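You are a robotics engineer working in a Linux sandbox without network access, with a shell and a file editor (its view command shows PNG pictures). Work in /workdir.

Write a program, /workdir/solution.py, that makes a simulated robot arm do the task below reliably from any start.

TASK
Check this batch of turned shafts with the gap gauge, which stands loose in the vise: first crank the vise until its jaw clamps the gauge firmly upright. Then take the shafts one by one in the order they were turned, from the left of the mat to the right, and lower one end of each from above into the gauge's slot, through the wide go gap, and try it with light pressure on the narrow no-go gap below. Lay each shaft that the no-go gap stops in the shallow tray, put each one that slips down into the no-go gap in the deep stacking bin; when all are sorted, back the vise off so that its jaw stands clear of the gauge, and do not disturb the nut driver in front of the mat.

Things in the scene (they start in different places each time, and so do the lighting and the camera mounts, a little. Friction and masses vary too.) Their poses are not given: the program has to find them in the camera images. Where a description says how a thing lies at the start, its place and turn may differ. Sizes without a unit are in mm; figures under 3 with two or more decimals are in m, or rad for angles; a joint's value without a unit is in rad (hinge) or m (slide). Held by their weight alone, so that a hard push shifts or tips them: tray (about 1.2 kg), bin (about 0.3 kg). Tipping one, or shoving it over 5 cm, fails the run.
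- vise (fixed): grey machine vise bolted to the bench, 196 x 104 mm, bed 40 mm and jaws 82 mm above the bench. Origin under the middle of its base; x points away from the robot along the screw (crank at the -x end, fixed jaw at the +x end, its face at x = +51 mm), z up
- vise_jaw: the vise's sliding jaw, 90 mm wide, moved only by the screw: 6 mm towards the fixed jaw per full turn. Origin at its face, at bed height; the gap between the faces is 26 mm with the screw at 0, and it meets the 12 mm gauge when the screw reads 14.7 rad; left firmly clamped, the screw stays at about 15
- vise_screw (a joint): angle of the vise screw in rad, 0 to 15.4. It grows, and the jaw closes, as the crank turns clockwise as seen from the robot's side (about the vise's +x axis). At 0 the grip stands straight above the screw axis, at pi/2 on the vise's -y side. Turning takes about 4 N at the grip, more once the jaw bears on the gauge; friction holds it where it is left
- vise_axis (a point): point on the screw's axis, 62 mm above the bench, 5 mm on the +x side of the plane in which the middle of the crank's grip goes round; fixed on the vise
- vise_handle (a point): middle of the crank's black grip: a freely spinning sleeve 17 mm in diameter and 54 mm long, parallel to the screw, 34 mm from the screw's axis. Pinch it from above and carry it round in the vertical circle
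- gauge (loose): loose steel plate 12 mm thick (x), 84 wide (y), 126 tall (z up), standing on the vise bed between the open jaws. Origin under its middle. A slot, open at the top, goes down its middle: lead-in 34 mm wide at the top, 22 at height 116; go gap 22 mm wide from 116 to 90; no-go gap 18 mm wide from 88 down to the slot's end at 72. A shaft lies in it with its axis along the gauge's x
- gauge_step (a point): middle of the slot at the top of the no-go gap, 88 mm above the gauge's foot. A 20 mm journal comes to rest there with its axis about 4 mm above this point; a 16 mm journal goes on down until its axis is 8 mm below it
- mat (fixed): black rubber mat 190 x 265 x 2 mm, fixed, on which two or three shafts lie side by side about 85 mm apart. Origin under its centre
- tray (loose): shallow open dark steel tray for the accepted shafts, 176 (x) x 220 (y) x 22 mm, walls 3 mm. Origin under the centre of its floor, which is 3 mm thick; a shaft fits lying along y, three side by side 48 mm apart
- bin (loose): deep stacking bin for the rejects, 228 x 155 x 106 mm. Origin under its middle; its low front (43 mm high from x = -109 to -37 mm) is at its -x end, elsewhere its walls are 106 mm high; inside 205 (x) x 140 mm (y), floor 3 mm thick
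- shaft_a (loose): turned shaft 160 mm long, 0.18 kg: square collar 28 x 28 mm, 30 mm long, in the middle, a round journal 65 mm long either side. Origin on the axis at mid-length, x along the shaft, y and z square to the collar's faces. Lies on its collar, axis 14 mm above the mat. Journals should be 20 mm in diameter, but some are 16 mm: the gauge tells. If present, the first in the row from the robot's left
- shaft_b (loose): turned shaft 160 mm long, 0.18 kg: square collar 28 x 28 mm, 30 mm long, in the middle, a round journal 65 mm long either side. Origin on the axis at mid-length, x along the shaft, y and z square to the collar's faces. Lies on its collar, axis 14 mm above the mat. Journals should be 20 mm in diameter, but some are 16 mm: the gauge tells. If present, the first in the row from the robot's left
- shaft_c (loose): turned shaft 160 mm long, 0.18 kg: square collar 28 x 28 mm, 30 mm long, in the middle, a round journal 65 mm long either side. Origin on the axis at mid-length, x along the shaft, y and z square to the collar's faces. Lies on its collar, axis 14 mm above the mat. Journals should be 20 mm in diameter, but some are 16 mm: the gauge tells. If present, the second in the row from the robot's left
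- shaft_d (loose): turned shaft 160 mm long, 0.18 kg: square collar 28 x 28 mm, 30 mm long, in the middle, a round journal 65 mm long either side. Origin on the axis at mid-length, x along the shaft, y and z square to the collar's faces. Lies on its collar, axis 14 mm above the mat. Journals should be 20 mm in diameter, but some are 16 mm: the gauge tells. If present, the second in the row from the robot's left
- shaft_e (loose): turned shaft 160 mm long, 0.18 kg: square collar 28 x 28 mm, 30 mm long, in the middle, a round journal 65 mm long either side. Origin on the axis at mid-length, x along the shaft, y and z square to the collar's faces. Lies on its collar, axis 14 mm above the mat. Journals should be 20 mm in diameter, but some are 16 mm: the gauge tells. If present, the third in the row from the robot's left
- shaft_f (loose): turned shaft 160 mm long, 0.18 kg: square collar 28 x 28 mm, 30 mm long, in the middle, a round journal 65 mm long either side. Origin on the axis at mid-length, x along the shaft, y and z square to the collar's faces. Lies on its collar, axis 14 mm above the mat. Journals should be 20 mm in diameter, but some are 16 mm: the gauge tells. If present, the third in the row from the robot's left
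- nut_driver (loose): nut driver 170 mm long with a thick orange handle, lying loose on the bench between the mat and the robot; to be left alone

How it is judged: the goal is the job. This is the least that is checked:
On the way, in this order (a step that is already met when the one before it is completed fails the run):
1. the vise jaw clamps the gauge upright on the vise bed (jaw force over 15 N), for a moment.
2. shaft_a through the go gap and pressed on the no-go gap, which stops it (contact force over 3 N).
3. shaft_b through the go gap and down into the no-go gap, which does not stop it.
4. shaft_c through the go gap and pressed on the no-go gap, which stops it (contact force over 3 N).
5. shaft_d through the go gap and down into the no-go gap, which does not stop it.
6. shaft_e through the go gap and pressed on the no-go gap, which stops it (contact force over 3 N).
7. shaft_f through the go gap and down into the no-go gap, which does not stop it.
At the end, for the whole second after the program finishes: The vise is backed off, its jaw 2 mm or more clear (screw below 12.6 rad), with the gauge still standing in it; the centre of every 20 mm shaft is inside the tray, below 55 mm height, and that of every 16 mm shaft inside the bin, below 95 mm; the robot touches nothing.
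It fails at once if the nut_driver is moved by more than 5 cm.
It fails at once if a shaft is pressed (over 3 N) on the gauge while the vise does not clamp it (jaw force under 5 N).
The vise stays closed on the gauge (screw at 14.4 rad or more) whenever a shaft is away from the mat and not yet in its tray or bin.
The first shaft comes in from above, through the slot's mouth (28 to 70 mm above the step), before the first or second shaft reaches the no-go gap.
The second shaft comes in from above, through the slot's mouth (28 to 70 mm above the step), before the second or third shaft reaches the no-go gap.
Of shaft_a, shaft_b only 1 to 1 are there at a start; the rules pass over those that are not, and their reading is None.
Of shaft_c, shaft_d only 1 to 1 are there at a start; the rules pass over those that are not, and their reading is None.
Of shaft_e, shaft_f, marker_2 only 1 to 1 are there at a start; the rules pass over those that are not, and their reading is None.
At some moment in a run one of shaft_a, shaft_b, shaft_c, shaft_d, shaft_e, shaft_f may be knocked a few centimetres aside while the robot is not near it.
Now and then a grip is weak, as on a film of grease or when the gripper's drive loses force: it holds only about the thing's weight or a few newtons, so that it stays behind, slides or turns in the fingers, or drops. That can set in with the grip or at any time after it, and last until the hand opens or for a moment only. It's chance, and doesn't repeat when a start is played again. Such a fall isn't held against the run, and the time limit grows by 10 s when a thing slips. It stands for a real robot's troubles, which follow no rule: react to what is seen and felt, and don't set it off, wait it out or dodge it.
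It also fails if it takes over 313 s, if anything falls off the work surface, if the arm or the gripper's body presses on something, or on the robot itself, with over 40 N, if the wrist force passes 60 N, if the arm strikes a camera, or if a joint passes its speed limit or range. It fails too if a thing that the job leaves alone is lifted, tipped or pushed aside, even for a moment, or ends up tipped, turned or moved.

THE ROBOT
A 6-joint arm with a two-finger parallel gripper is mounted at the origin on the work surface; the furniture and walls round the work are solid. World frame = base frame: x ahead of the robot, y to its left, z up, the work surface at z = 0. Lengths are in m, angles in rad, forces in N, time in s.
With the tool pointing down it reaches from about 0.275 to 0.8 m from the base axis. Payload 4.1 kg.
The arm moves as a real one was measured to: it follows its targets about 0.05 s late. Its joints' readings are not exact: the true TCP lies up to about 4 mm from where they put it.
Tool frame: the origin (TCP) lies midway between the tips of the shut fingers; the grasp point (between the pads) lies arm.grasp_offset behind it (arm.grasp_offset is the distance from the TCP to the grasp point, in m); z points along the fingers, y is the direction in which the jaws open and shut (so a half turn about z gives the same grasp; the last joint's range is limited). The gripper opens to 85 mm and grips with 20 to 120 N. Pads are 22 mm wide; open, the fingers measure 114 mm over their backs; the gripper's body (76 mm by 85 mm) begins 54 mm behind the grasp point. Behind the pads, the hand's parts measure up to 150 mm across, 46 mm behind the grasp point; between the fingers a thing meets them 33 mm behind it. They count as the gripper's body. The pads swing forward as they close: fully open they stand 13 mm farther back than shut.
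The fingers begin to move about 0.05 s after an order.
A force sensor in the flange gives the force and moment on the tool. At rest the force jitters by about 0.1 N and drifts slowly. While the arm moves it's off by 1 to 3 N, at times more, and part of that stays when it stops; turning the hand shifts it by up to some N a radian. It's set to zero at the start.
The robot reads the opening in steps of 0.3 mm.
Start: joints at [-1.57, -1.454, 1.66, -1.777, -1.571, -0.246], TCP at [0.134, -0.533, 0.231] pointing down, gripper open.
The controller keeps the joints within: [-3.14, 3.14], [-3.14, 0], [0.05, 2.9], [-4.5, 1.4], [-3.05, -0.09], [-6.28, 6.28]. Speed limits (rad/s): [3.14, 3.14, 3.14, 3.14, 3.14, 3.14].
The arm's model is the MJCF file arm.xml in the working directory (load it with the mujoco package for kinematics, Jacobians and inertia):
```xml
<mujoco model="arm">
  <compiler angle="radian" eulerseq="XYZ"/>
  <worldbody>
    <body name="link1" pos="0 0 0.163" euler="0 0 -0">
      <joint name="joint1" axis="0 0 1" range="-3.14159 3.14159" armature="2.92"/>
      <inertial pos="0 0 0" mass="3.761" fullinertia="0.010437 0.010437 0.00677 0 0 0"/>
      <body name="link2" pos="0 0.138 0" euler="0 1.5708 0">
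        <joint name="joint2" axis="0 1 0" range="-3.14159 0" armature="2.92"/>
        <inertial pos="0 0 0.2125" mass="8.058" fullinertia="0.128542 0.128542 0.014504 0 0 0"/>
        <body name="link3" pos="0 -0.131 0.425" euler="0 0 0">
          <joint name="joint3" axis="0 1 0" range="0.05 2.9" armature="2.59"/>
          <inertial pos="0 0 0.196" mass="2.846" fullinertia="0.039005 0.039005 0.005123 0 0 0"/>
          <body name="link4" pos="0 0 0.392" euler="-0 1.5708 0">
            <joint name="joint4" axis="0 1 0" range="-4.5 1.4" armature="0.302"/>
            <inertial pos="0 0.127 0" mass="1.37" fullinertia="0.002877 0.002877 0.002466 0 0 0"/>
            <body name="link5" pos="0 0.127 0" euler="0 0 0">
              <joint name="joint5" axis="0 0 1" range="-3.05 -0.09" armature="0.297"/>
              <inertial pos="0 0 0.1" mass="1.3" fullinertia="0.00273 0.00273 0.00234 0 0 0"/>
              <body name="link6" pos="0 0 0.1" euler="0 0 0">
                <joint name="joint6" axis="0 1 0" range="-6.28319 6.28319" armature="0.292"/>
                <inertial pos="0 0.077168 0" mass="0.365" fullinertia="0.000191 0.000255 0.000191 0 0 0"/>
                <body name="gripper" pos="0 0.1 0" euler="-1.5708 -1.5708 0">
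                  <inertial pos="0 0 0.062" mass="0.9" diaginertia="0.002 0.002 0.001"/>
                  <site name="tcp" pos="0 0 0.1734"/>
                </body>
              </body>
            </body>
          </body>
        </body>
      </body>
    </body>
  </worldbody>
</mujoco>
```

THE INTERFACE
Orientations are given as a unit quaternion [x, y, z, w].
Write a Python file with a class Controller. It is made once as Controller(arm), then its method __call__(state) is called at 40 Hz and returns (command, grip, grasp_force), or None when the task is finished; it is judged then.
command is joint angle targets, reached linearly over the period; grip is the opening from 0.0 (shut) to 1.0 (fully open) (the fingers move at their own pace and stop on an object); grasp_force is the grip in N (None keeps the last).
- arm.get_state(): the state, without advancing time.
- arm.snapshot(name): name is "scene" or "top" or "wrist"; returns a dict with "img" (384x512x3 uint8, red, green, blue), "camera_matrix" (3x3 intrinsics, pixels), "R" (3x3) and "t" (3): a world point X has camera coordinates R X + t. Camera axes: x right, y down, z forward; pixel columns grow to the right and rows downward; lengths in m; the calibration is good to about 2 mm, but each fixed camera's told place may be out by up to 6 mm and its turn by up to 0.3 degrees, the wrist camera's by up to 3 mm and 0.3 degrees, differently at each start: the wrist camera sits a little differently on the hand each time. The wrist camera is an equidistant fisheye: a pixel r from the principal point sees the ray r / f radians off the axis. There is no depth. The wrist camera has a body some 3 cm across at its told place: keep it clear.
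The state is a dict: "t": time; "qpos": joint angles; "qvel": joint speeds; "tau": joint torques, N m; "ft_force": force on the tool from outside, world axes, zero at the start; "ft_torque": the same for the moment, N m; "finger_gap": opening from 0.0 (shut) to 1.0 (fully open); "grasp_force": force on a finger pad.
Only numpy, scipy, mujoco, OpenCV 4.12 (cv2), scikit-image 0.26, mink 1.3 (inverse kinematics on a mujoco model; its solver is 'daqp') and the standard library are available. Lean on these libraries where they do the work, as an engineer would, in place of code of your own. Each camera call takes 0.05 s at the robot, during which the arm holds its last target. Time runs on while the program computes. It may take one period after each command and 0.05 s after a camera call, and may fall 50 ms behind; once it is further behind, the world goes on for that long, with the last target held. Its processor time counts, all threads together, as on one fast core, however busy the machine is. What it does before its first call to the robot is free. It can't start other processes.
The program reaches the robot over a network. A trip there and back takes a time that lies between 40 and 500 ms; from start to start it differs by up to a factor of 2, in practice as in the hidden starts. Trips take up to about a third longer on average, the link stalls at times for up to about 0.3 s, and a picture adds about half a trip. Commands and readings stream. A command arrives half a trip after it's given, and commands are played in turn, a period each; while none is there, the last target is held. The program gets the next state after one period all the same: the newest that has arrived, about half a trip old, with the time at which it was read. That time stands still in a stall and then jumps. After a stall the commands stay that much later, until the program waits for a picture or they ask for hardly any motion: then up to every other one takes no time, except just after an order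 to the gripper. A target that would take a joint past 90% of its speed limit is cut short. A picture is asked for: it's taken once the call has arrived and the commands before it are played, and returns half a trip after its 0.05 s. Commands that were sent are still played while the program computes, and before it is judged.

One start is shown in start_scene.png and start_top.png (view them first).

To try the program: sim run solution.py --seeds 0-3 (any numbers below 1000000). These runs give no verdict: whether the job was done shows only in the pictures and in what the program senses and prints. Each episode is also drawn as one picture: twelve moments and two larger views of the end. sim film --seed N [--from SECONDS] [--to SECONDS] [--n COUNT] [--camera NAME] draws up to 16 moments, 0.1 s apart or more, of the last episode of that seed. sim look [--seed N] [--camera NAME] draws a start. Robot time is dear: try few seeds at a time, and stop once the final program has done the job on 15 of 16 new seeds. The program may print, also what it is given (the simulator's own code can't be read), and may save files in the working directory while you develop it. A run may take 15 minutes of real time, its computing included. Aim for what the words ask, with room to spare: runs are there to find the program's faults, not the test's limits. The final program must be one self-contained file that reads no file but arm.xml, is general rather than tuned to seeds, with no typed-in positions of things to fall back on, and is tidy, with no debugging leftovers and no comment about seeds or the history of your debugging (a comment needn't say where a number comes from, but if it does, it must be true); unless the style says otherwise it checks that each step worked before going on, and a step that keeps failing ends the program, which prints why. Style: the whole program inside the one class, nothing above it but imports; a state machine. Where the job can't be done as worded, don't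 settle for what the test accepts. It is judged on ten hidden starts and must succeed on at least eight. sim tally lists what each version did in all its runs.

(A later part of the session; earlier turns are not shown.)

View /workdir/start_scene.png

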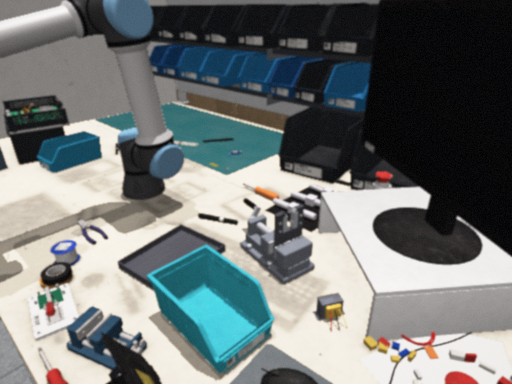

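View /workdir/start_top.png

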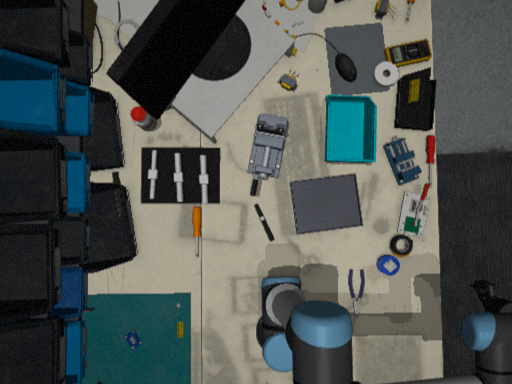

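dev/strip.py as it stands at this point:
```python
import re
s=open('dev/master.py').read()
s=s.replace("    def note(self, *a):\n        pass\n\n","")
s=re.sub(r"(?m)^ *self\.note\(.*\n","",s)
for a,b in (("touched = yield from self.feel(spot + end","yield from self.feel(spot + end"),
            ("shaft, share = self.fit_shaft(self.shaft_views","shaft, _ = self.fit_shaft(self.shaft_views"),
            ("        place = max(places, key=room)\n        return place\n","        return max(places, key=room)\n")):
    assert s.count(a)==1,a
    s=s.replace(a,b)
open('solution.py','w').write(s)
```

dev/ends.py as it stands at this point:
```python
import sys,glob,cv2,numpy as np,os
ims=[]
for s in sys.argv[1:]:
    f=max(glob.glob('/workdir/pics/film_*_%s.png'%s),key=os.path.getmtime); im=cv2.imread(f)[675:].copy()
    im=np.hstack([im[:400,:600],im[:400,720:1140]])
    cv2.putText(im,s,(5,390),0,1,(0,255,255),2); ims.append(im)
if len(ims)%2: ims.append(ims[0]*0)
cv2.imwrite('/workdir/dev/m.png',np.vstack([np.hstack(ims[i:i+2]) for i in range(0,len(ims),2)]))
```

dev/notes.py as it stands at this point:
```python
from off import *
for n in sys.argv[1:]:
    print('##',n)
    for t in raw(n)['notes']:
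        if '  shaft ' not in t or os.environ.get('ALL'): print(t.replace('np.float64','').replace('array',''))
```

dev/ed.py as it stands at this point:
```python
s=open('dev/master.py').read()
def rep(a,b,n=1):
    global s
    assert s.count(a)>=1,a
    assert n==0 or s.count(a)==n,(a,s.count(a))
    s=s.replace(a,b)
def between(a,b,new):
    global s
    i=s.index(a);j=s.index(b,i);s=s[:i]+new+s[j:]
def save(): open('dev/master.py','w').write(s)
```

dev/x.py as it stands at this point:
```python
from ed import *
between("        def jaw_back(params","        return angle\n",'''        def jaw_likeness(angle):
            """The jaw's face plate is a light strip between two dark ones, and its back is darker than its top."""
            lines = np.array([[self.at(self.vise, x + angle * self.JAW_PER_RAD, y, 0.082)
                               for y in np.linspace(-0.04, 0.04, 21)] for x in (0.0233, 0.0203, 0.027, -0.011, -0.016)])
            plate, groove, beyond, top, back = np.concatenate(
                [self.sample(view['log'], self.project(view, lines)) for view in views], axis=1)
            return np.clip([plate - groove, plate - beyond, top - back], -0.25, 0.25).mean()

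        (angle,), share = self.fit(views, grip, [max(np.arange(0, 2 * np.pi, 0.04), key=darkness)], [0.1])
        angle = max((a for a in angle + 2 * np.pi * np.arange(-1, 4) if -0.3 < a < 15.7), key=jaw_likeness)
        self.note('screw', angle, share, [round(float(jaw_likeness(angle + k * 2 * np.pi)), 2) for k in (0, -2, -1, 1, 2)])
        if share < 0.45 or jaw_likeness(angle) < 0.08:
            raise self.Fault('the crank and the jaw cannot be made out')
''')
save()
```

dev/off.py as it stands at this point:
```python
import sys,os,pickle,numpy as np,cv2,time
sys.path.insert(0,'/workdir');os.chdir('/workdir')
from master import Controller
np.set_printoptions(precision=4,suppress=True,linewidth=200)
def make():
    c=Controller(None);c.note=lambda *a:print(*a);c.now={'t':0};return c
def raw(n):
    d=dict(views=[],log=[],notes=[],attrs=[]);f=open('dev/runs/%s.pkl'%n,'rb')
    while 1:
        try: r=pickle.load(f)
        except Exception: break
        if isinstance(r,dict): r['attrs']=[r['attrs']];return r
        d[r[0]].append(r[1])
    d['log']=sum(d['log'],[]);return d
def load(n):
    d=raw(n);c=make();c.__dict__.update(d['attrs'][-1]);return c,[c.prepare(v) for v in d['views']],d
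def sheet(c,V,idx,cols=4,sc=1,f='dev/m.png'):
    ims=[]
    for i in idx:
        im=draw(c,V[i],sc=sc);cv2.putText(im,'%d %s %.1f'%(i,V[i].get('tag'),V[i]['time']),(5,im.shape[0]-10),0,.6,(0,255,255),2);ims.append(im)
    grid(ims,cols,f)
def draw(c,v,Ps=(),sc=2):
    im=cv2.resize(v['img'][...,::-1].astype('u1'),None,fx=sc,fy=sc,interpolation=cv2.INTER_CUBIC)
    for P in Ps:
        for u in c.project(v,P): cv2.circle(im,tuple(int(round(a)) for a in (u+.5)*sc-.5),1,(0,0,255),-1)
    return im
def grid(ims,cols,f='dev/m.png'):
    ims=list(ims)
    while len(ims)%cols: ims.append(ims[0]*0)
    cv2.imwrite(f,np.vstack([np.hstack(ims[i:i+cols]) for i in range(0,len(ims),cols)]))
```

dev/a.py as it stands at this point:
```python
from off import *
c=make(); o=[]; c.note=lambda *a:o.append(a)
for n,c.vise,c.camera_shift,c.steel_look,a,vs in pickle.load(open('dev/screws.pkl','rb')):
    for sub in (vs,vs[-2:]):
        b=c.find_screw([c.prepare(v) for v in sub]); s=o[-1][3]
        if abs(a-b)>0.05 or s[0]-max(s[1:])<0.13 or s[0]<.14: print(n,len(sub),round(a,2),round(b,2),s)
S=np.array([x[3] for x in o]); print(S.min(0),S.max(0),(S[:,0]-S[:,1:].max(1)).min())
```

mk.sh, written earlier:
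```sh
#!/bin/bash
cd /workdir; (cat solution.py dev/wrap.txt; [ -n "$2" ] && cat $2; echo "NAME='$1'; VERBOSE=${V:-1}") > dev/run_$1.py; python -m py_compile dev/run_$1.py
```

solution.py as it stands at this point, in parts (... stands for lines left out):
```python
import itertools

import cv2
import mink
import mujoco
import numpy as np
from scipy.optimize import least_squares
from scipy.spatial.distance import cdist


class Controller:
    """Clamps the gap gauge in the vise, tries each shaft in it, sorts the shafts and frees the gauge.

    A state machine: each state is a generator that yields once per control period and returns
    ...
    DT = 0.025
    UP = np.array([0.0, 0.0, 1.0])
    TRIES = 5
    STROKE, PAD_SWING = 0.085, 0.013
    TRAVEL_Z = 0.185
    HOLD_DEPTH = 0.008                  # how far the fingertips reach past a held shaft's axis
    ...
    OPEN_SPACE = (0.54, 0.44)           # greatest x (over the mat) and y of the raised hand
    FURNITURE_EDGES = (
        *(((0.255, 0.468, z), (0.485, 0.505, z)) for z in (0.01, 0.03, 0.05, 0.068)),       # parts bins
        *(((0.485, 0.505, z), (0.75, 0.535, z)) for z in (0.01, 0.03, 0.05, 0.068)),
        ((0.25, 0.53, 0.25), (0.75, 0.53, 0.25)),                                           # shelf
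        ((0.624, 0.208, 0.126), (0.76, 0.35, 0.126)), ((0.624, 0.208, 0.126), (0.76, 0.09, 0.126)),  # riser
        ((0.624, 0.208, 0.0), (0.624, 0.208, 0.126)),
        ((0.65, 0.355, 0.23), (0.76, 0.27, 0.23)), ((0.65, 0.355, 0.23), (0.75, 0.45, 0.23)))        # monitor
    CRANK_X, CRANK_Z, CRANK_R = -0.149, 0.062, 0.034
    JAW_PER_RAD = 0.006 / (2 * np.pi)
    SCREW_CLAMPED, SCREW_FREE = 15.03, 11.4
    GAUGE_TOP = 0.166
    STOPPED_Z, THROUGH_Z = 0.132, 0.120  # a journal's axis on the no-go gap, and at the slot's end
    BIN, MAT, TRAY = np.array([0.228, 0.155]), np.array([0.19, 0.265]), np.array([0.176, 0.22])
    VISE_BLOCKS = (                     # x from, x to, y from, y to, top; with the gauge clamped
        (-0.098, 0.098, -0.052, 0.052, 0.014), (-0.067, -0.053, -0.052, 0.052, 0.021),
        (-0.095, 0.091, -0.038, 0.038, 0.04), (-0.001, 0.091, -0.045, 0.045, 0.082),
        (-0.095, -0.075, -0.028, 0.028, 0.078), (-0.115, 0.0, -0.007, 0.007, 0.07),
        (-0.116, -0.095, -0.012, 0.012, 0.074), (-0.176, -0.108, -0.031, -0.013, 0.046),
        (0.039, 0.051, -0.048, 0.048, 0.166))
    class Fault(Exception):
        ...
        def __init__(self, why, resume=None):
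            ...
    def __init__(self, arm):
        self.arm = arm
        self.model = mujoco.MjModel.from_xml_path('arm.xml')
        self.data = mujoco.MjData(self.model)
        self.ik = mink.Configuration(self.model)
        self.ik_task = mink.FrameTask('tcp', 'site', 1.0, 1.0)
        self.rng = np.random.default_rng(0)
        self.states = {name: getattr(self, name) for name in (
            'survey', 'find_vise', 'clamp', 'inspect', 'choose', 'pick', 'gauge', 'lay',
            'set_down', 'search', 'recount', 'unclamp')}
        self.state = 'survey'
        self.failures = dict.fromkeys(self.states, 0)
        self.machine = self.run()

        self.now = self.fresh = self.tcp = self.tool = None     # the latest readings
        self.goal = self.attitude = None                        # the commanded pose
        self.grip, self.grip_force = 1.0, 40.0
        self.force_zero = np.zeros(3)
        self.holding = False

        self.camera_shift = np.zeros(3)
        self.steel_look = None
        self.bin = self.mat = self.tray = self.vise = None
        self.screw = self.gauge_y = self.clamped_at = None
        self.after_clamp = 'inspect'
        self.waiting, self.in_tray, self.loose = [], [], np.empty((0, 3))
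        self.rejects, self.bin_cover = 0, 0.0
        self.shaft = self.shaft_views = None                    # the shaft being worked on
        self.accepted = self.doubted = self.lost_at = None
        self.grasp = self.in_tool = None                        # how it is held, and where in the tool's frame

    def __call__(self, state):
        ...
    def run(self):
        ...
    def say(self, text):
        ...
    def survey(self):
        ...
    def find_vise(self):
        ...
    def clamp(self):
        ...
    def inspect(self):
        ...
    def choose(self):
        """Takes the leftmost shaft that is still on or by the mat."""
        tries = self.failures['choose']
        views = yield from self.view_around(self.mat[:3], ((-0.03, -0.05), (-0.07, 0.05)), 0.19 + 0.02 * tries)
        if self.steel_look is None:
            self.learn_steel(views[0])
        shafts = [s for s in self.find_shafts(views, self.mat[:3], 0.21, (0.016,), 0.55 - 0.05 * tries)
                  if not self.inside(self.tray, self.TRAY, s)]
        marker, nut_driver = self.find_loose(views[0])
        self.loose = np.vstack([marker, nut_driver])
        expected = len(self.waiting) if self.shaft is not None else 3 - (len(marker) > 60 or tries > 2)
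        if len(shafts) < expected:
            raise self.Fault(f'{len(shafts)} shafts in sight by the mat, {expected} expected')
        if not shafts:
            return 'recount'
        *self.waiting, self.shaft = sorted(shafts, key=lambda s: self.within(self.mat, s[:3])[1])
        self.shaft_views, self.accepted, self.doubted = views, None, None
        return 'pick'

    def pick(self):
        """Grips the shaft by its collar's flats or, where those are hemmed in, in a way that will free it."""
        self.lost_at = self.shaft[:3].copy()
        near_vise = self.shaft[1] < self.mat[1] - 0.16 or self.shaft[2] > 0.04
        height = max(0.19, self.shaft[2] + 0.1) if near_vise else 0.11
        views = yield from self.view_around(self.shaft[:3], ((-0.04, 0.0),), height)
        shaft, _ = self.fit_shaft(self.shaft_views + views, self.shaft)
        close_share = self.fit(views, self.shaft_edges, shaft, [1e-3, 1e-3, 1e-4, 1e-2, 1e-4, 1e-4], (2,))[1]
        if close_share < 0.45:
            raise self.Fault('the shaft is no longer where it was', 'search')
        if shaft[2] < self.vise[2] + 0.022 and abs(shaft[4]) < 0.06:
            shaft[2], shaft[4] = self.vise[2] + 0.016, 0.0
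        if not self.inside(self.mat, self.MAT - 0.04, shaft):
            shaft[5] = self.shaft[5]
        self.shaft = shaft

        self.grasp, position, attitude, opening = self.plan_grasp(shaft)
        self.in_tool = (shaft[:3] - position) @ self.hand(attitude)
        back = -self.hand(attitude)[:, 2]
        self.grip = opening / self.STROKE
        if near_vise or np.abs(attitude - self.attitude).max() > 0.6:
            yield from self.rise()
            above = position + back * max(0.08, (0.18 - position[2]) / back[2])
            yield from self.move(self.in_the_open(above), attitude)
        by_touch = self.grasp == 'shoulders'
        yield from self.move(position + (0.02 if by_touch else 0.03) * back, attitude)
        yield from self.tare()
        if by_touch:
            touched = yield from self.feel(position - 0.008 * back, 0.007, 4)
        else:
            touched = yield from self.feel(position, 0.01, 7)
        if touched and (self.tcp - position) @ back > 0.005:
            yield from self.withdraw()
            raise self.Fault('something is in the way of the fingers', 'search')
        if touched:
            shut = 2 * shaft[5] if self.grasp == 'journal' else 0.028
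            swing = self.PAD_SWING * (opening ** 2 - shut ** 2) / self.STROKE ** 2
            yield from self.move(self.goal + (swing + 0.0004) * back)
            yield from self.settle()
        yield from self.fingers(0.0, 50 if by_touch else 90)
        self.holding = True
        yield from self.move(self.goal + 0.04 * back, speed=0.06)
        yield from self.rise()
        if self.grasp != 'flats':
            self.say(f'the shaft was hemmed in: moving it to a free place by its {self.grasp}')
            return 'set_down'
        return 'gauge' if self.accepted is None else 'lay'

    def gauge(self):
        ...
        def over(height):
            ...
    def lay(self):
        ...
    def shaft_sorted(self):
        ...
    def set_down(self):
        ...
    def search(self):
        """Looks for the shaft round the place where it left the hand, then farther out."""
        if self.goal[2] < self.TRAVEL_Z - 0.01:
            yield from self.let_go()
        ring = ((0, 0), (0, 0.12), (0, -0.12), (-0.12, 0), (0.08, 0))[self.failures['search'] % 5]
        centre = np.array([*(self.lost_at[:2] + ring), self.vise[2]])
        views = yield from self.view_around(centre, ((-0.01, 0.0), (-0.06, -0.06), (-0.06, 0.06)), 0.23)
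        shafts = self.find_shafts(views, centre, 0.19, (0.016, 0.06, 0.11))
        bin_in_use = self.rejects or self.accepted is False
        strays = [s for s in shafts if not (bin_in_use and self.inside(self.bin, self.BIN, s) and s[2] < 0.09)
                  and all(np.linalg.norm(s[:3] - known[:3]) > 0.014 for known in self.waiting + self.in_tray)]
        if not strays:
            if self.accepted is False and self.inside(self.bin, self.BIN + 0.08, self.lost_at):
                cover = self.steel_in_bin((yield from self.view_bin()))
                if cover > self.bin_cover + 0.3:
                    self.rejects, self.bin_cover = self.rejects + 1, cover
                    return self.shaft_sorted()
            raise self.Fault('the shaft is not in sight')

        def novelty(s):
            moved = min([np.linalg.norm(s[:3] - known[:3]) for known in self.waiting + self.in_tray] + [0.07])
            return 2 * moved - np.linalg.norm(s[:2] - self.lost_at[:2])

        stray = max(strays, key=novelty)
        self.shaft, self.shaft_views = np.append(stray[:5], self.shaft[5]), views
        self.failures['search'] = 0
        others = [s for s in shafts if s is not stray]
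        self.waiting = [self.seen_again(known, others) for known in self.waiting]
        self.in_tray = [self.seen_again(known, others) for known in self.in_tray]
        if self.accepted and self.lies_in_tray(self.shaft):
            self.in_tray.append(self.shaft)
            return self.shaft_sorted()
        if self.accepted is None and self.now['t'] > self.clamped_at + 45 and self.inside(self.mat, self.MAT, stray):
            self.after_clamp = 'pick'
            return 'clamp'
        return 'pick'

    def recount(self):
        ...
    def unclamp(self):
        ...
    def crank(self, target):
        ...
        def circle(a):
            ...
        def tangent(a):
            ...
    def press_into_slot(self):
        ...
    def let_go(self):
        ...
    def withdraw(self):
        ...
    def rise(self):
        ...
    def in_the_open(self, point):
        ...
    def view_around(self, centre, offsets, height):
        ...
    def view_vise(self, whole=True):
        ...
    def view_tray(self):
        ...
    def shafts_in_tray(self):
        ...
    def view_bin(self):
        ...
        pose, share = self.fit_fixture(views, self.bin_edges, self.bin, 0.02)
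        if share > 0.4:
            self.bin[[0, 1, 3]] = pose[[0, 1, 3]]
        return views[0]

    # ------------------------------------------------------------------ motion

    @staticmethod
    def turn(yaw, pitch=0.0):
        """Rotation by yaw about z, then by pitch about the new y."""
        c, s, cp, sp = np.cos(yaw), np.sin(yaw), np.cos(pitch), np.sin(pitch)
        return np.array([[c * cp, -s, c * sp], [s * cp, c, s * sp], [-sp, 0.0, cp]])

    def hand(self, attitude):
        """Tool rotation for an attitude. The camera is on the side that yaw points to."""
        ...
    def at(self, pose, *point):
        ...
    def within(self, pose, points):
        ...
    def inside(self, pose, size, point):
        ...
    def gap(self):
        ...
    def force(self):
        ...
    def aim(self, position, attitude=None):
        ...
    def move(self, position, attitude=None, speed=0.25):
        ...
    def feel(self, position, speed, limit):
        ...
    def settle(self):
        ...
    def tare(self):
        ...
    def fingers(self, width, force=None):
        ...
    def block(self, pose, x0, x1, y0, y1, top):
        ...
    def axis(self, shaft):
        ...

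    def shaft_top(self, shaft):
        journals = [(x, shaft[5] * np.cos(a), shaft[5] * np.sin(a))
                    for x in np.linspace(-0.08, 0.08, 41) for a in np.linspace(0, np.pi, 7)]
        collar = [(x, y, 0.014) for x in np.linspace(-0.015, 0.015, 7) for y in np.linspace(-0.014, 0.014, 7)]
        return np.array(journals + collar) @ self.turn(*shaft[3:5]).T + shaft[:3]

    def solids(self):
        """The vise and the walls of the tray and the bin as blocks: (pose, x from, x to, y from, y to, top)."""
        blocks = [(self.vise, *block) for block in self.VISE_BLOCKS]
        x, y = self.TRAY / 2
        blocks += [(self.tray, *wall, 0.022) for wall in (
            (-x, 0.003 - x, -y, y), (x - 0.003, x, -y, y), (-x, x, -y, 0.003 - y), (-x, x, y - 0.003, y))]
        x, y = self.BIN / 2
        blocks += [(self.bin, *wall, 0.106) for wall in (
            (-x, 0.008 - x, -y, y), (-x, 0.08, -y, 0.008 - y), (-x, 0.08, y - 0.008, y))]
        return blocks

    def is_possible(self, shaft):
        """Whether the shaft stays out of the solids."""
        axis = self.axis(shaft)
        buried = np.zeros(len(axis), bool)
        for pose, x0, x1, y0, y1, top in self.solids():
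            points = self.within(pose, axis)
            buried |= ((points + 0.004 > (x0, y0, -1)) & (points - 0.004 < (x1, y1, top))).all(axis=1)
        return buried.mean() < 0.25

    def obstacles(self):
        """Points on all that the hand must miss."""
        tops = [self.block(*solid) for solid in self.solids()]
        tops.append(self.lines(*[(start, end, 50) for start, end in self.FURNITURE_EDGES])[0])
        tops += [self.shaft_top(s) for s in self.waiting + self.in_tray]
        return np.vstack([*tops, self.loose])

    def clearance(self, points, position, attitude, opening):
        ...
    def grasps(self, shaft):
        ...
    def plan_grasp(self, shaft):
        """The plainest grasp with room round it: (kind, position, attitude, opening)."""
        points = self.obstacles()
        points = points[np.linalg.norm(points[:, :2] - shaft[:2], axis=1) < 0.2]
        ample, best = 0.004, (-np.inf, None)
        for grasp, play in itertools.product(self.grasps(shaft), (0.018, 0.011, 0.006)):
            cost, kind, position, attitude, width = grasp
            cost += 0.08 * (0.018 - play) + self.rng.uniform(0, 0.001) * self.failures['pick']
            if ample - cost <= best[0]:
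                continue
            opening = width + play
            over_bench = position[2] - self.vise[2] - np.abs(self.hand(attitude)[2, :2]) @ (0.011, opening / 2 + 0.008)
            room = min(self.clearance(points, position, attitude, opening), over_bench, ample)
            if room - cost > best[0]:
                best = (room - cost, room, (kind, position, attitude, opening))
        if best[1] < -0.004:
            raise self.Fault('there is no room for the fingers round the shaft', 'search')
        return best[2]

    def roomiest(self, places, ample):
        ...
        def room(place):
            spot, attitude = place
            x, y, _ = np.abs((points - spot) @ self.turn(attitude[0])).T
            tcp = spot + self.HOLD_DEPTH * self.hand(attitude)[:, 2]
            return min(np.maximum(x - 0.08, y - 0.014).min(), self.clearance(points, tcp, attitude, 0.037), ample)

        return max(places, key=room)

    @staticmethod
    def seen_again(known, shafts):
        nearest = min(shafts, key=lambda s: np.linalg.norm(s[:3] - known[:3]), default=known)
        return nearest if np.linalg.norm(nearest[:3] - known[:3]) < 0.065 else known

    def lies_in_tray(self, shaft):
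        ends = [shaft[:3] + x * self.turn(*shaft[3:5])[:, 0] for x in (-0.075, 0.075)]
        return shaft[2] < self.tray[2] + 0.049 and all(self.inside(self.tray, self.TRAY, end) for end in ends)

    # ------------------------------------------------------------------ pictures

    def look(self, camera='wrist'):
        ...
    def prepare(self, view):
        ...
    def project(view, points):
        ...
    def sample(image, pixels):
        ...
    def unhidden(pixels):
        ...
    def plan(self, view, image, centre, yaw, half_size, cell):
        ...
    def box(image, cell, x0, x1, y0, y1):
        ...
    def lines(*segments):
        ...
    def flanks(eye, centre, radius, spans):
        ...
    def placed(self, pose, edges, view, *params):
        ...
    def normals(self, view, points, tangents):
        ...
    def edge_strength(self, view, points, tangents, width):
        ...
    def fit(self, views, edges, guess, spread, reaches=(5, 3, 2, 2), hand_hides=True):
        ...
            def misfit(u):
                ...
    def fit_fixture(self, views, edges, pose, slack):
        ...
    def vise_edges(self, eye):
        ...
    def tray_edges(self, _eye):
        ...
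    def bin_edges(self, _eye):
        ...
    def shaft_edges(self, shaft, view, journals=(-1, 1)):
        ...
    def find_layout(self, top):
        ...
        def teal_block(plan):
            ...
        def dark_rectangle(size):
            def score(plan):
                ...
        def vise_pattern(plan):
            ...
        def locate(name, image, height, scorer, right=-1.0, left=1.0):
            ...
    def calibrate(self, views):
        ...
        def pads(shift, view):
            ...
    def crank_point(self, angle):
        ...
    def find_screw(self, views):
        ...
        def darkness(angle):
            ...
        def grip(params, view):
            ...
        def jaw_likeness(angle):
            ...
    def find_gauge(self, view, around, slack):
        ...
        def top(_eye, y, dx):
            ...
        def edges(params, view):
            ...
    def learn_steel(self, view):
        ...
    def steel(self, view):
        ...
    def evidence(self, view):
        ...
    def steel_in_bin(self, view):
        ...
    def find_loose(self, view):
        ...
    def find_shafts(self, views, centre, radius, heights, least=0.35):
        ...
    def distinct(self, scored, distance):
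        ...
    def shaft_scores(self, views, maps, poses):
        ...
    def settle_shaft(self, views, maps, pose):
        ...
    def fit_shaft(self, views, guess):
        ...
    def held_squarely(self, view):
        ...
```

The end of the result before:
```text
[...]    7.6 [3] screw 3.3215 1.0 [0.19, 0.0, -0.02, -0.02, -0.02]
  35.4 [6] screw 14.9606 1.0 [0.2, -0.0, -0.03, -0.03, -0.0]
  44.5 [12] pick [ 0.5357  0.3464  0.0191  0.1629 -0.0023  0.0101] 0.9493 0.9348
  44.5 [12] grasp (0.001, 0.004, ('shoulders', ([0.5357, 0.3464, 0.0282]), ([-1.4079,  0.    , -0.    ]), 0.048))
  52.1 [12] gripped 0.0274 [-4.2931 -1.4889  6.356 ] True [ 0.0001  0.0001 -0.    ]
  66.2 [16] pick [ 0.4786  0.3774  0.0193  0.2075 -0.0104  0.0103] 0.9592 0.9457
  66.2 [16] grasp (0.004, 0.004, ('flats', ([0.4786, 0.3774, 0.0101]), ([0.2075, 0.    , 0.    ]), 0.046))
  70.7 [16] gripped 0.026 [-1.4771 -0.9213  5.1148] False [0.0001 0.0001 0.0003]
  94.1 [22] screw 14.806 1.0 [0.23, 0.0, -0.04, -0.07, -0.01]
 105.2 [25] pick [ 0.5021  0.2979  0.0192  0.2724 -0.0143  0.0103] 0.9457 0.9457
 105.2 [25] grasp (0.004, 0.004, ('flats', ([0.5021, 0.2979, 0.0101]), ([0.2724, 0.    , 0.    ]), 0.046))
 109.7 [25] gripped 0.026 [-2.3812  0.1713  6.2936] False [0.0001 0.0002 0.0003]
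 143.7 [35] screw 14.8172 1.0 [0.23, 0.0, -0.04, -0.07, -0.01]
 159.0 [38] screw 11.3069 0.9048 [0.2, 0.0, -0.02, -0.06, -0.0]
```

```bash
cd /workdir && python dev/strip.py; python -m pyflakes solution.py; awk 'length>120{print FNR": "length}' solution.py; md5sum solution.py; (sim run solution.py --seeds 210-212 > dev/o1 2>&1 &  sim run solution.py --seeds 213-215 > dev/o2 2>&1; wait); cat dev/o1 dev/o2 | tee dev/final_b.txt | grep -v -E "vise tight|drawn|printed|is in the"; python dev/ends.py 210 211 212 213 214 215
```

View /workdir/dev/m.png

```text
ba9213102132307d128e936d522513b6  solution.py
seed 210: ran (79.38 s, 6.77 s of it while the program computed)
  peaks (forces smoothed over 0.04 s; joint_speed as a share of its limit): {'wrist_N': 35.01, 'joint_speed': 0.28}
      40.7 s  pick: the shaft is no longer where it was
      78.0 s  giving up: pick failed 5 times
seed 211: ran (153.83 s, 3.67 s of it while the program computed)
  peaks (forces smoothed over 0.04 s; joint_speed as a share of its limit): {'wrist_N': 33.97, 'joint_speed': 0.28}
      53.8 s  the shaft was hemmed in: moving it to a free place by its journal
      82.7 s  axis at 119.6 mm: the no-go gap passes the shaft
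     122.6 s  axis at 121.6 mm: the no-go gap passes the shaft
     152.4 s  vise backed off: screw at 11.34 rad
     152.4 s  all shafts are sorted and the gauge is free
seed 212: ran (208.56 s, 4.83 s of it while the program computed)
  peaks (forces smoothed over 0.04 s; joint_speed as a share of its limit): {'wrist_N': 34.73, 'joint_speed': 0.51}
      56.1 s  gauge: the shaft has shifted in the fingers
      89.6 s  axis at 119.6 mm: the no-go gap passes the shaft
     127.8 s  axis at 131.3 mm: the no-go gap stops the shaft
     171.9 s  axis at 119.8 mm: the no-go gap passes the shaft
     207.1 s  vise backed off: screw at 11.35 rad
     207.1 s  all shafts are sorted and the gauge is free
3 run
seed 213: ran (133.82 s, 3.57 s of it while the program computed)
  peaks (forces smoothed over 0.04 s; joint_speed as a share of its limit): {'wrist_N': 36.55, 'joint_speed': 0.52}
      56.5 s  axis at 130.9 mm: the no-go gap stops the shaft
     100.0 s  axis at 119.5 mm: the no-go gap passes the shaft
     132.4 s  vise backed off: screw at 11.34 rad
     132.4 s  all shafts are sorted and the gauge is free
seed 214: ran (177.52 s, 4.38 s of it while the program computed)
  peaks (forces smoothed over 0.04 s; joint_speed as a share of its limit): {'wrist_N': 33.49, 'joint_speed': 0.57}
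      62.2 s  axis at 119.5 mm: the no-go gap passes the shaft
      98.0 s  axis at 131.2 mm: the no-go gap stops the shaft
     137.3 s  axis at 133.3 mm: the no-go gap stops the shaft
     176.1 s  vise backed off: screw at 11.30 rad
     176.1 s  all shafts are sorted and the gauge is free
seed 215: ran (181.22 s, 3.39 s of it while the program computed)
  peaks (forces smoothed over 0.04 s; joint_speed as a share of its limit): {'wrist_N': 35.19, 'joint_speed': 0.33}
      60.3 s  axis at 119.8 mm: the no-go gap passes the shaft
     101.6 s  axis at 119.9 mm: the no-go gap passes the shaft
     145.3 s  axis at 120.1 mm: the no-go gap passes the shaft
     179.8 s  vise backed off: screw at 11.31 rad
     179.8 s  all shafts are sorted and the gauge is free
3 run
```

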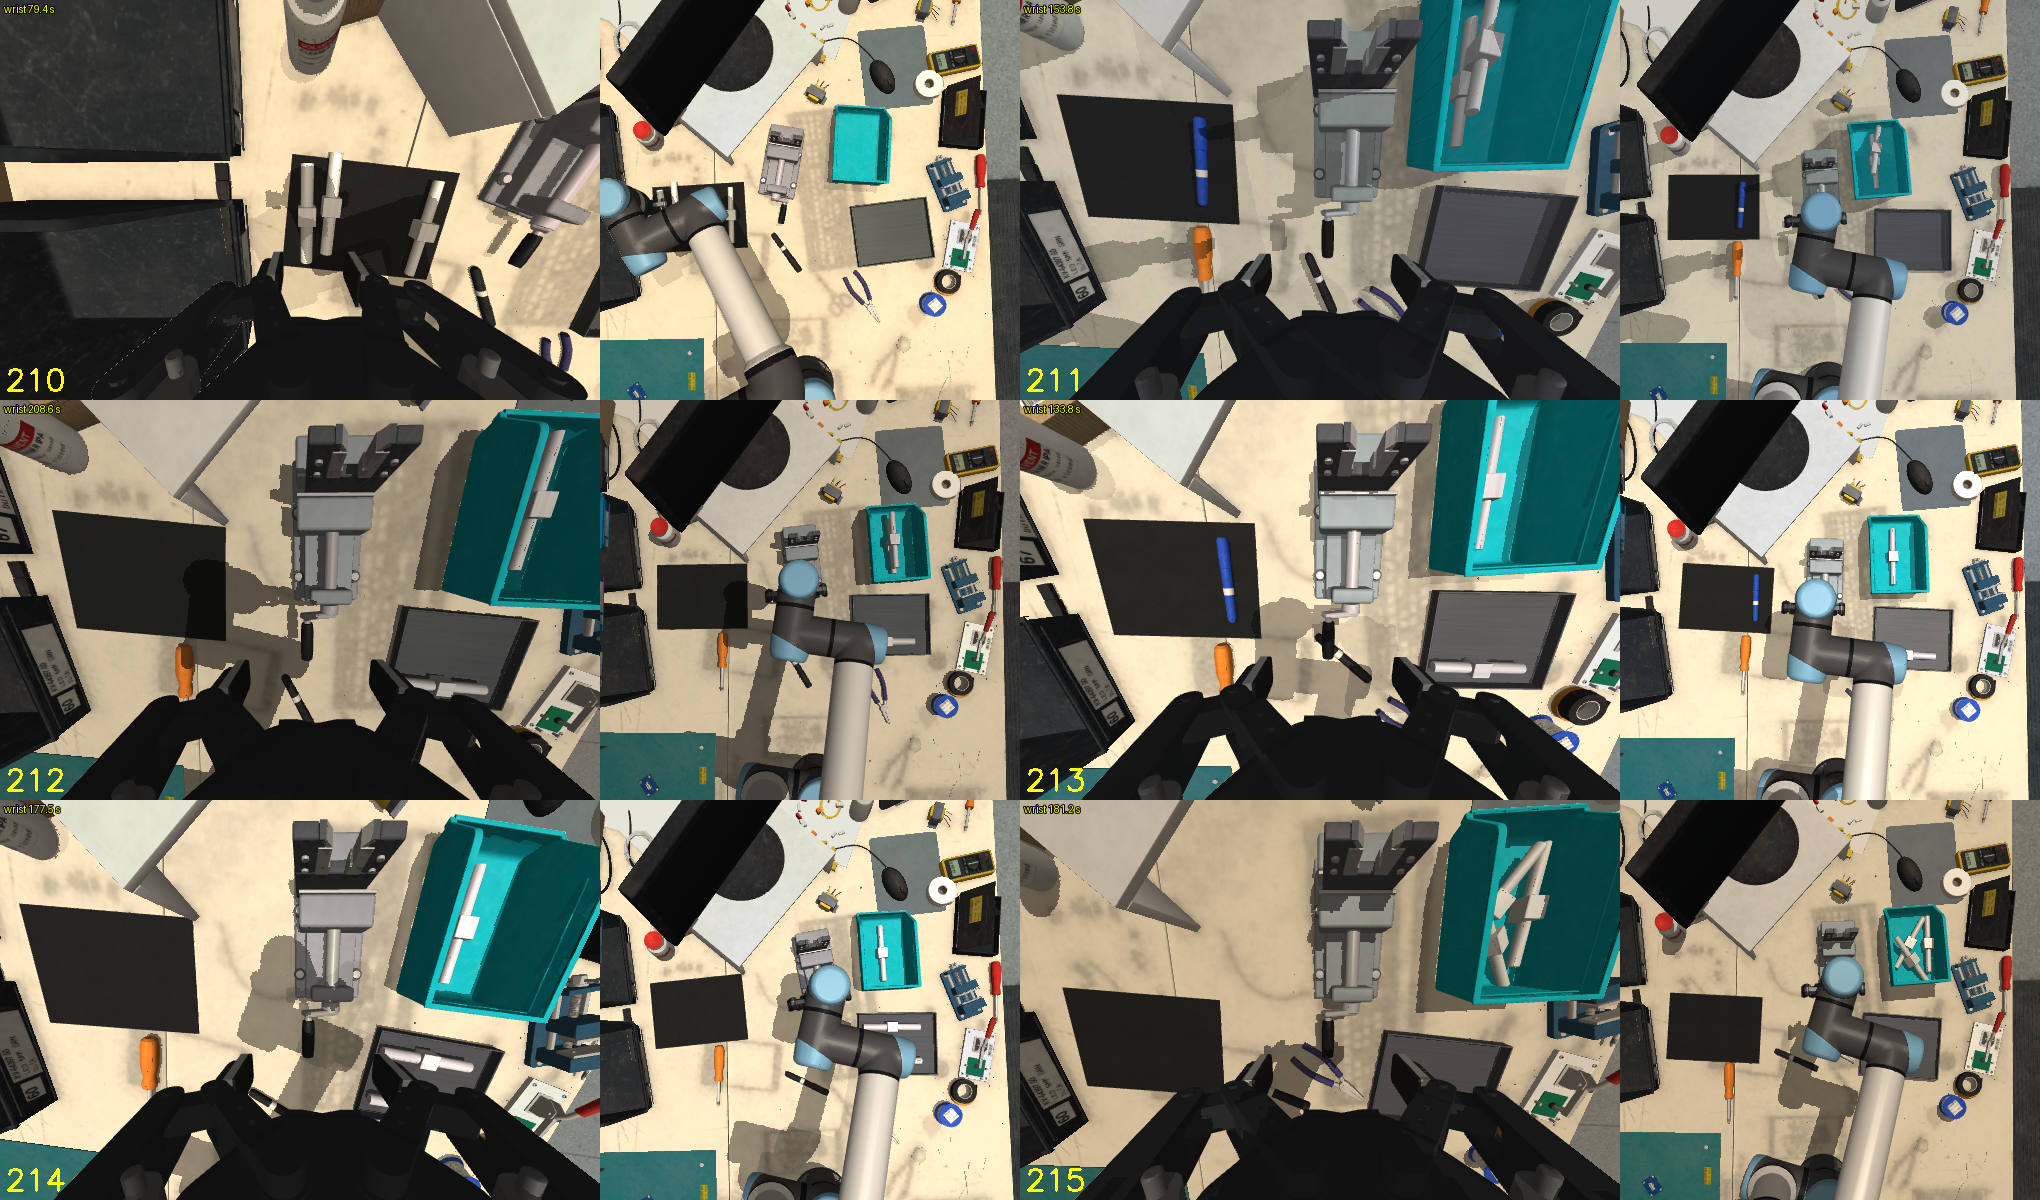

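```bash
cd /workdir && head -14 dev/final_b.txt; cat > dev/e5.txt <<'E'
    def gauge(s):
        return 'done'
        yield
    TRIES=3
E
V=0 dev/mk.sh e5 dev/e5.txt; sim run dev/run_e5.py --seeds 210 | tail -8; ALL=1 python dev/notes.py e5_0 | cut -c1-200; sim film --seed 212 --from 46 --to 62 --n 6 --camera wrist
```

```text
seed 210: ran (79.38 s, 6.77 s of it while the program computed)
  peaks (forces smoothed over 0.04 s; joint_speed as a share of its limit): {'wrist_N': 35.01, 'joint_speed': 0.28}
  printed:
      28.2 s  vise tight: screw at about 15.01 rad, 34 N at the grip
      40.7 s  pick: the shaft is no longer where it was
      50.8 s  pick: something is in the way of the fingers
      60.2 s  pick: something is in the way of the fingers
      69.1 s  pick: something is in the way of the fingers
      78.0 s  pick: something is in the way of the fingers
      78.0 s  giving up: pick failed 5 times
seed 211: ran (153.83 s, 3.67 s of it while the program computed)
  peaks (forces smoothed over 0.04 s; joint_speed as a share of its limit): {'wrist_N': 33.97, 'joint_speed': 0.28}
  printed:
      34.2 s  vise tight: screw at about 15.02 rad, 33 N at the grip
    LOG e5_0
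      28.3 s  vise tight: screw at about 15.01 rad, 34 N at the grip
      41.0 s  pick: the shaft is no longer where it was
      50.9 s  pick: something is in the way of the fingers
      60.4 s  pick: something is in the way of the fingers
      60.4 s  giving up: pick failed 3 times
seed 210 drawn, picture: /workdir/pics/film_44_210.png
1 run
## e5_0
   0.2 [0] layout [ 0.6654 -0.1679  0.     -0.0524] [0.4759 0.2871 0.     0.0524] [ 0.4219 -0.2616  0.      0.1047] [ 0.63    0.049   0.     -0.2094]
   7.4 [3] camera [ 0.0024 -0.0017 -0.0016] 0.8276
   7.4 [3] vise [ 0.6318  0.0587  0.0019 -0.1761] 0.8515
   7.4 [3] screw 5.6435 0.85 [0.2, -0.02, 0.02, 0.0, -0.0]
  27.1 [3] crank 15.0117 34.0112 [-2.0504  0.82    0.5362] [-0.002   0.0009  0.0007] 0.0151
  28.3 [3] == vise tight: screw at about 15.01 rad, 34 N at the grip
  31.6 [6] screw 14.9384 1.0 [0.21, -0.0, 0.01, -0.04, -0.03]
  31.6 [6] gauge -0.0025 -0.0008 0.8864
  33.3 [7] bin [ 0.6737 -0.1611  0.0033 -0.0671] 0.9865
  35.7 [9] tray [ 0.4256 -0.2572  0.0003  0.1199] 0.9072
  39.4 [11]   shaft True [ 0.4776  0.3893  0.0171 -0.0417 -0.0058  0.0103] 0.971 0.9076
  39.4 [11]   shaft True [ 0.4854  0.2071  0.018   0.0237 -0.0026  0.0083] 0.9642 0.9185
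  39.4 [11]   shaft True [ 0.491   0.2999  0.0172  0.0026 -0.0041  0.0101] 0.9687 0.9565
  39.4 [11]   shaft True [ 0.5545  0.2948  0.0166 -0.1483  0.0733  0.0103] 0.3306 0.3558
  39.4 [11]   shaft True [ 0.5887  0.2103  0.0195  0.0403 -0.0326  0.0082] 0.3513 0.5271
  41.0 [12] pick [ 0.4783  0.3894  0.0165 -0.0459 -0.0222  0.0102] 0.6957 0.2826
  41.0 [12] == pick: the shaft is no longer where it was
  45.1 [15]   shaft True [ 0.4802  0.3988  0.0199  0.1644 -0.0098  0.0102] 0.9756 0.9638
  45.1 [15]   shaft True [ 0.4871  0.2075  0.0189  0.0229 -0.0031  0.0083] 0.9675 0.9819
  45.1 [15]   shaft True [ 0.5015  0.3642  0.0197  0.1023 -0.0062  0.0102] 0.9297 0.9674
  45.1 [15]   shaft True [ 0.487   0.2075  0.0189  0.0216 -0.0005  0.0083] 0.9681 0.9855
  45.1 [15]   shaft True [ 0.477   0.3779  0.0204 -0.1683 -0.1204  0.0095] 0.5967 0.3406
  45.1 [15]   shaft True [0.4829 0.3956 0.0411 0.2242 0.3077 0.0098] 0.6876 0.5435
  45.1 [15]   shaft True [0.37   0.4871 0.0132 0.1714 0.009  0.009 ] 0.3775 0.6854
  45.1 [15]   shaft True [ 0.3842  0.478   0.0393 -0.034  -0.4368  0.0088] 0.3637 0.5467
  47.3 [16] pick [0.4802 0.3988 0.0199 0.1647 0.0053 0.0102] 0.9647 0.9674
  47.3 [16] grasp (0.0035009720684558415, 0.004, ('flats', ([0.4802, 0.3988, 0.0099]), ([0.1647, 0.    , 0.    ]), 0.046))
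  50.9 [16] == pick: something is in the way of the fingers
  53.9 [19]   shaft True [ 0.4803  0.3987  0.0199  0.1637 -0.0054  0.0102] 0.9747 0.971
  53.9 [19]   shaft True [ 0.4871  0.2074  0.0187  0.0207 -0.0004  0.0083] 0.965 0.9746
  53.9 [19]   shaft True [ 0.5017  0.3643  0.02    0.0996 -0.0012  0.0102] 0.9272 0.9384
  53.9 [19]   shaft True [ 0.5017  0.3643  0.0198  0.0997 -0.0045  0.0102] 0.9272 0.9565
  53.9 [19]   shaft True [ 0.4803  0.3988  0.0199  0.1641 -0.0053  0.0102] 0.9747 0.9674
  53.9 [19]   shaft True [ 0.4768  0.3764  0.017  -0.1585 -0.0812  0.0102] 0.5747 0.3514
  53.9 [19]   shaft True [0.4947 0.3959 0.0535 0.2589 0.5158 0.0097] 0.5283 0.4167
  53.9 [19]   shaft True [ 0.3948  0.4917  0.0118  0.1631 -0.0375  0.009 ] 0.3738 0.75
  53.9 [19]   shaft True [ 0.3847  0.4788  0.0382 -0.0156 -0.4167  0.0084] 0.3678 0.5281
  56.3 [20] pick [0.4803 0.3987 0.0199 0.1643 0.0083 0.0102] 0.962 0.9565
  56.3 [20] grasp (0.0029039368585385594, 0.004, ('flats', ([0.4803, 0.3987, 0.0099]), ([0.1643, 0.    , 0.    ]), 0.034))
  60.4 [20] == pick: something is in the way of the fingers
  60.4 [20] == giving up: pick failed 3 times
picture: /workdir/pics/part_4_212.png
```

```bash
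cd /workdir && cat > dev/x.py <<'E'
from ed import *
rep("import least_squares\n","import least_squares, linear_sum_assignment\n")
between("\n        def novelty(s):","        if self.accepted and self.lies_in_tray","""        stray = self.identify(shafts, strays)
        self.shaft, self.shaft_views = np.append(stray[:5], self.shaft[5]), views
        self.failures['search'] = 0
""")
between("    @staticmethod\n    def seen_again","    def lies_in_tray",'''    def identify(self, shafts, strays):
        """Which of the strays is the lost shaft. The places of the other known shafts are brought up to date."""
        moved = []
        for known in self.waiting + self.in_tray:
            nearest = min(shafts, key=lambda s: np.linalg.norm(s[:3] - known[:3]))
            if np.linalg.norm(nearest[:3] - known[:3]) <= 0.014:
                known[:] = nearest
            else:
                moved.append(known)
        seen = cdist([place[:2] for place in (self.lost_at, *moved)], [s[:2] for s in strays], 'sqeuclidean')
        unseen = np.full((len(seen), len(moved)), 0.13 ** 2)
        unseen[0] = 1.0
        lost, *others = linear_sum_assignment(np.hstack([seen, unseen]))[1]
        for known, column in zip(moved, others):
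            if column < len(strays):
                known[:] = strays[column]
        return strays[lost]

''')
rep("""        self.accepted = self.doubted = self.lost_at = None
""","""        self.in_row = False                                     # it has not been gripped yet
        self.accepted = self.doubted = self.lost_at = None
""")
rep("""        expected = len(self.waiting) if self.shaft is not None else 3 - (len(marker) > 60 or tries > 2)
""","""        expected = 3 - (len(marker) > 60 or tries > 2) if self.shaft is None else len(self.waiting) + self.in_row
""")
rep("""self.shaft_views, self.accepted, self.doubted = views, None, None""","""self.shaft_views, self.in_row, self.accepted, self.doubted = views, True, None, None""")
rep("""        self.lost_at = self.shaft[:3].copy()
        near_vise""","""        self.lost_at = self.shaft[:3].copy()
        look_again = 'choose' if self.in_row else 'search'
        near_vise""")
rep("'the shaft is no longer where it was', 'search'","'the shaft is no longer where it was', look_again")
rep("'something is in the way of the fingers', 'search'","'something is in the way of the fingers', look_again")
rep("        self.holding = True\n","        self.holding, self.in_row = True, False\n")
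rep("""        self.grasp, position, attitude, opening = self.plan_grasp(shaft)
""","""        room, self.grasp, position, attitude, opening = self.plan_grasp(shaft)
        if room < -0.004:
            raise self.Fault('there is no room for the fingers round the shaft', look_again)
""")
rep("""        if best[1] < -0.004:
            raise self.Fault('there is no room for the fingers round the shaft', 'search')
        return best[2]
""","""        return best[1]
""")
rep("best = (room - cost, room, (kind, position, attitude, opening))","best = (room - cost, (room, kind, position, attitude, opening))")
rep("round it: (kind, position","round it: (room, kind, position")
rep('''stays out of the solids."""
        axis = self.axis(shaft)
        buried = np.zeros(len(axis), bool)
''','''stays out of the furniture and the solids."""
        axis = self.axis(shaft)
        buried = cdist(axis, self.furniture()).min(axis=1) < 0.006
''')
rep("        tops.append(self.lines(*[(start, end, 50) for start, end in self.FURNITURE_EDGES])[0])\n","")
rep("np.vstack([*tops, self.loose])","np.vstack([*tops, self.furniture(), self.loose])")
rep("    def solids(self):","""    def furniture(self):
        return self.lines(*[(start, end, 50) for start, end in self.FURNITURE_EDGES])[0]

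    def solids(self):""")
save()
E
PYTHONPATH=dev python dev/x.py
cat > dev/a.py <<'E'
from off import *
from scipy.spatial.distance import cdist
c,V,d=load('e5_0'); c.__dict__.update(d['attrs'][15])
S=c.find_shafts([c.prepare(v) for v in V[13:16]],np.array([.4776,.3893,.002]),0.19,(0.016,0.06,0.11)); print(np.array(S))
c.waiting=[np.array([.4854,.2071,.018,.02,0,.0083]),np.array([.491,.2999,.0172,0,0,.01])]
st=[s for s in S if all(np.linalg.norm(s[:3]-k[:3])>.014 for k in c.waiting)]
print(c.identify(S,st),c.waiting); print(c.plan_grasp(S[0]))
c,V,d=load('d2_1')
for t in d['notes']:
    if ' pick [' in t:
        s=np.array(t.split('[')[2].split(']')[0].split(),float); print(s,np.sort(cdist(c.axis(s),c.furniture()).min(1))[[0,7]])
E
python dev/a.py
```

View /workdir/pics/part_4_212.png

```text
  shaft True [ 0.487   0.2075  0.0189  0.0229 -0.0027  0.0083] 0.9677888 0.9855072463768116
  shaft True [ 0.4803  0.3988  0.0199  0.1644 -0.0086  0.0102] 0.9755392 0.967391304347826
  shaft True [ 0.5015  0.3642  0.0199  0.1027 -0.0084  0.0102] 0.9293988 0.967391304347826
  shaft True [ 0.4871  0.2075  0.0189  0.023  -0.003   0.0083] 0.9676922 0.9818840579710145
  shaft True [ 0.4803  0.3988  0.0199  0.1647 -0.0073  0.0102] 0.9756018 0.9565217391304348
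  shaft True [ 0.4958  0.3648  0.0371  0.1311 -0.3575  0.0099] 0.7598882 0.4891304347826087
  shaft True [ 0.476   0.3777  0.0179 -0.1656 -0.1123  0.0091] 0.60962236 0.3442028985507246
  shaft False [0.3742 0.4879 0.0119 0.1721 0.0209 0.0088] 0.38024023 0.6682027649769585
  shaft True [ 0.3895  0.4807  0.0354  0.0129 -0.3463  0.009 ] 0.37216508 0.5336322869955157
[[ 0.487   0.2075  0.0189  0.0229 -0.0027  0.0083]
 [ 0.4803  0.3988  0.0199  0.1644 -0.0086  0.0102]
 [ 0.5015  0.3642  0.0199  0.1027 -0.0084  0.0102]]
[ 0.4803  0.3988  0.0199  0.1644 -0.0086  0.0102] [array([ 0.487 ,  0.2075,  0.0189,  0.0229, -0.0027,  0.0083]), array([ 0.5015,  0.3642,  0.0199,  0.1027, -0.0084,  0.0102])]
grasp (np.float64(-0.008731435506328392), (np.float64(-0.0057314355063283915), 'shoulders', array([0.487 , 0.2075, 0.0272]), array([-1.5479,  0.    ,  0.0027]), 0.048))
(np.float64(-0.0057314355063283915), 'shoulders', array([0.487 , 0.2075, 0.0272]), array([-1.5479,  0.    ,  0.0027]), 0.048)
[ 0.5277  0.495   0.0154  0.1276 -0.0111  0.0102] [0.0152 0.0153]
[ 0.5156  0.3991  0.0191  0.0566 -0.0155  0.0101] [0.1025 0.1062]
[ 0.5232  0.1561  0.0412 -1.2391 -0.362   0.0099] [0.1122 0.1134]
[ 0.5746  0.0036  0.0161 -0.1569 -0.0022  0.0094] [0.1856 0.2009]
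[ 0.5151  0.4044  0.019   0.0517 -0.0143  0.0101] [0.0969 0.1007]
[ 0.5234  0.3274  0.0193  0.1516 -0.0101  0.008 ] [0.1337 0.1411]
```

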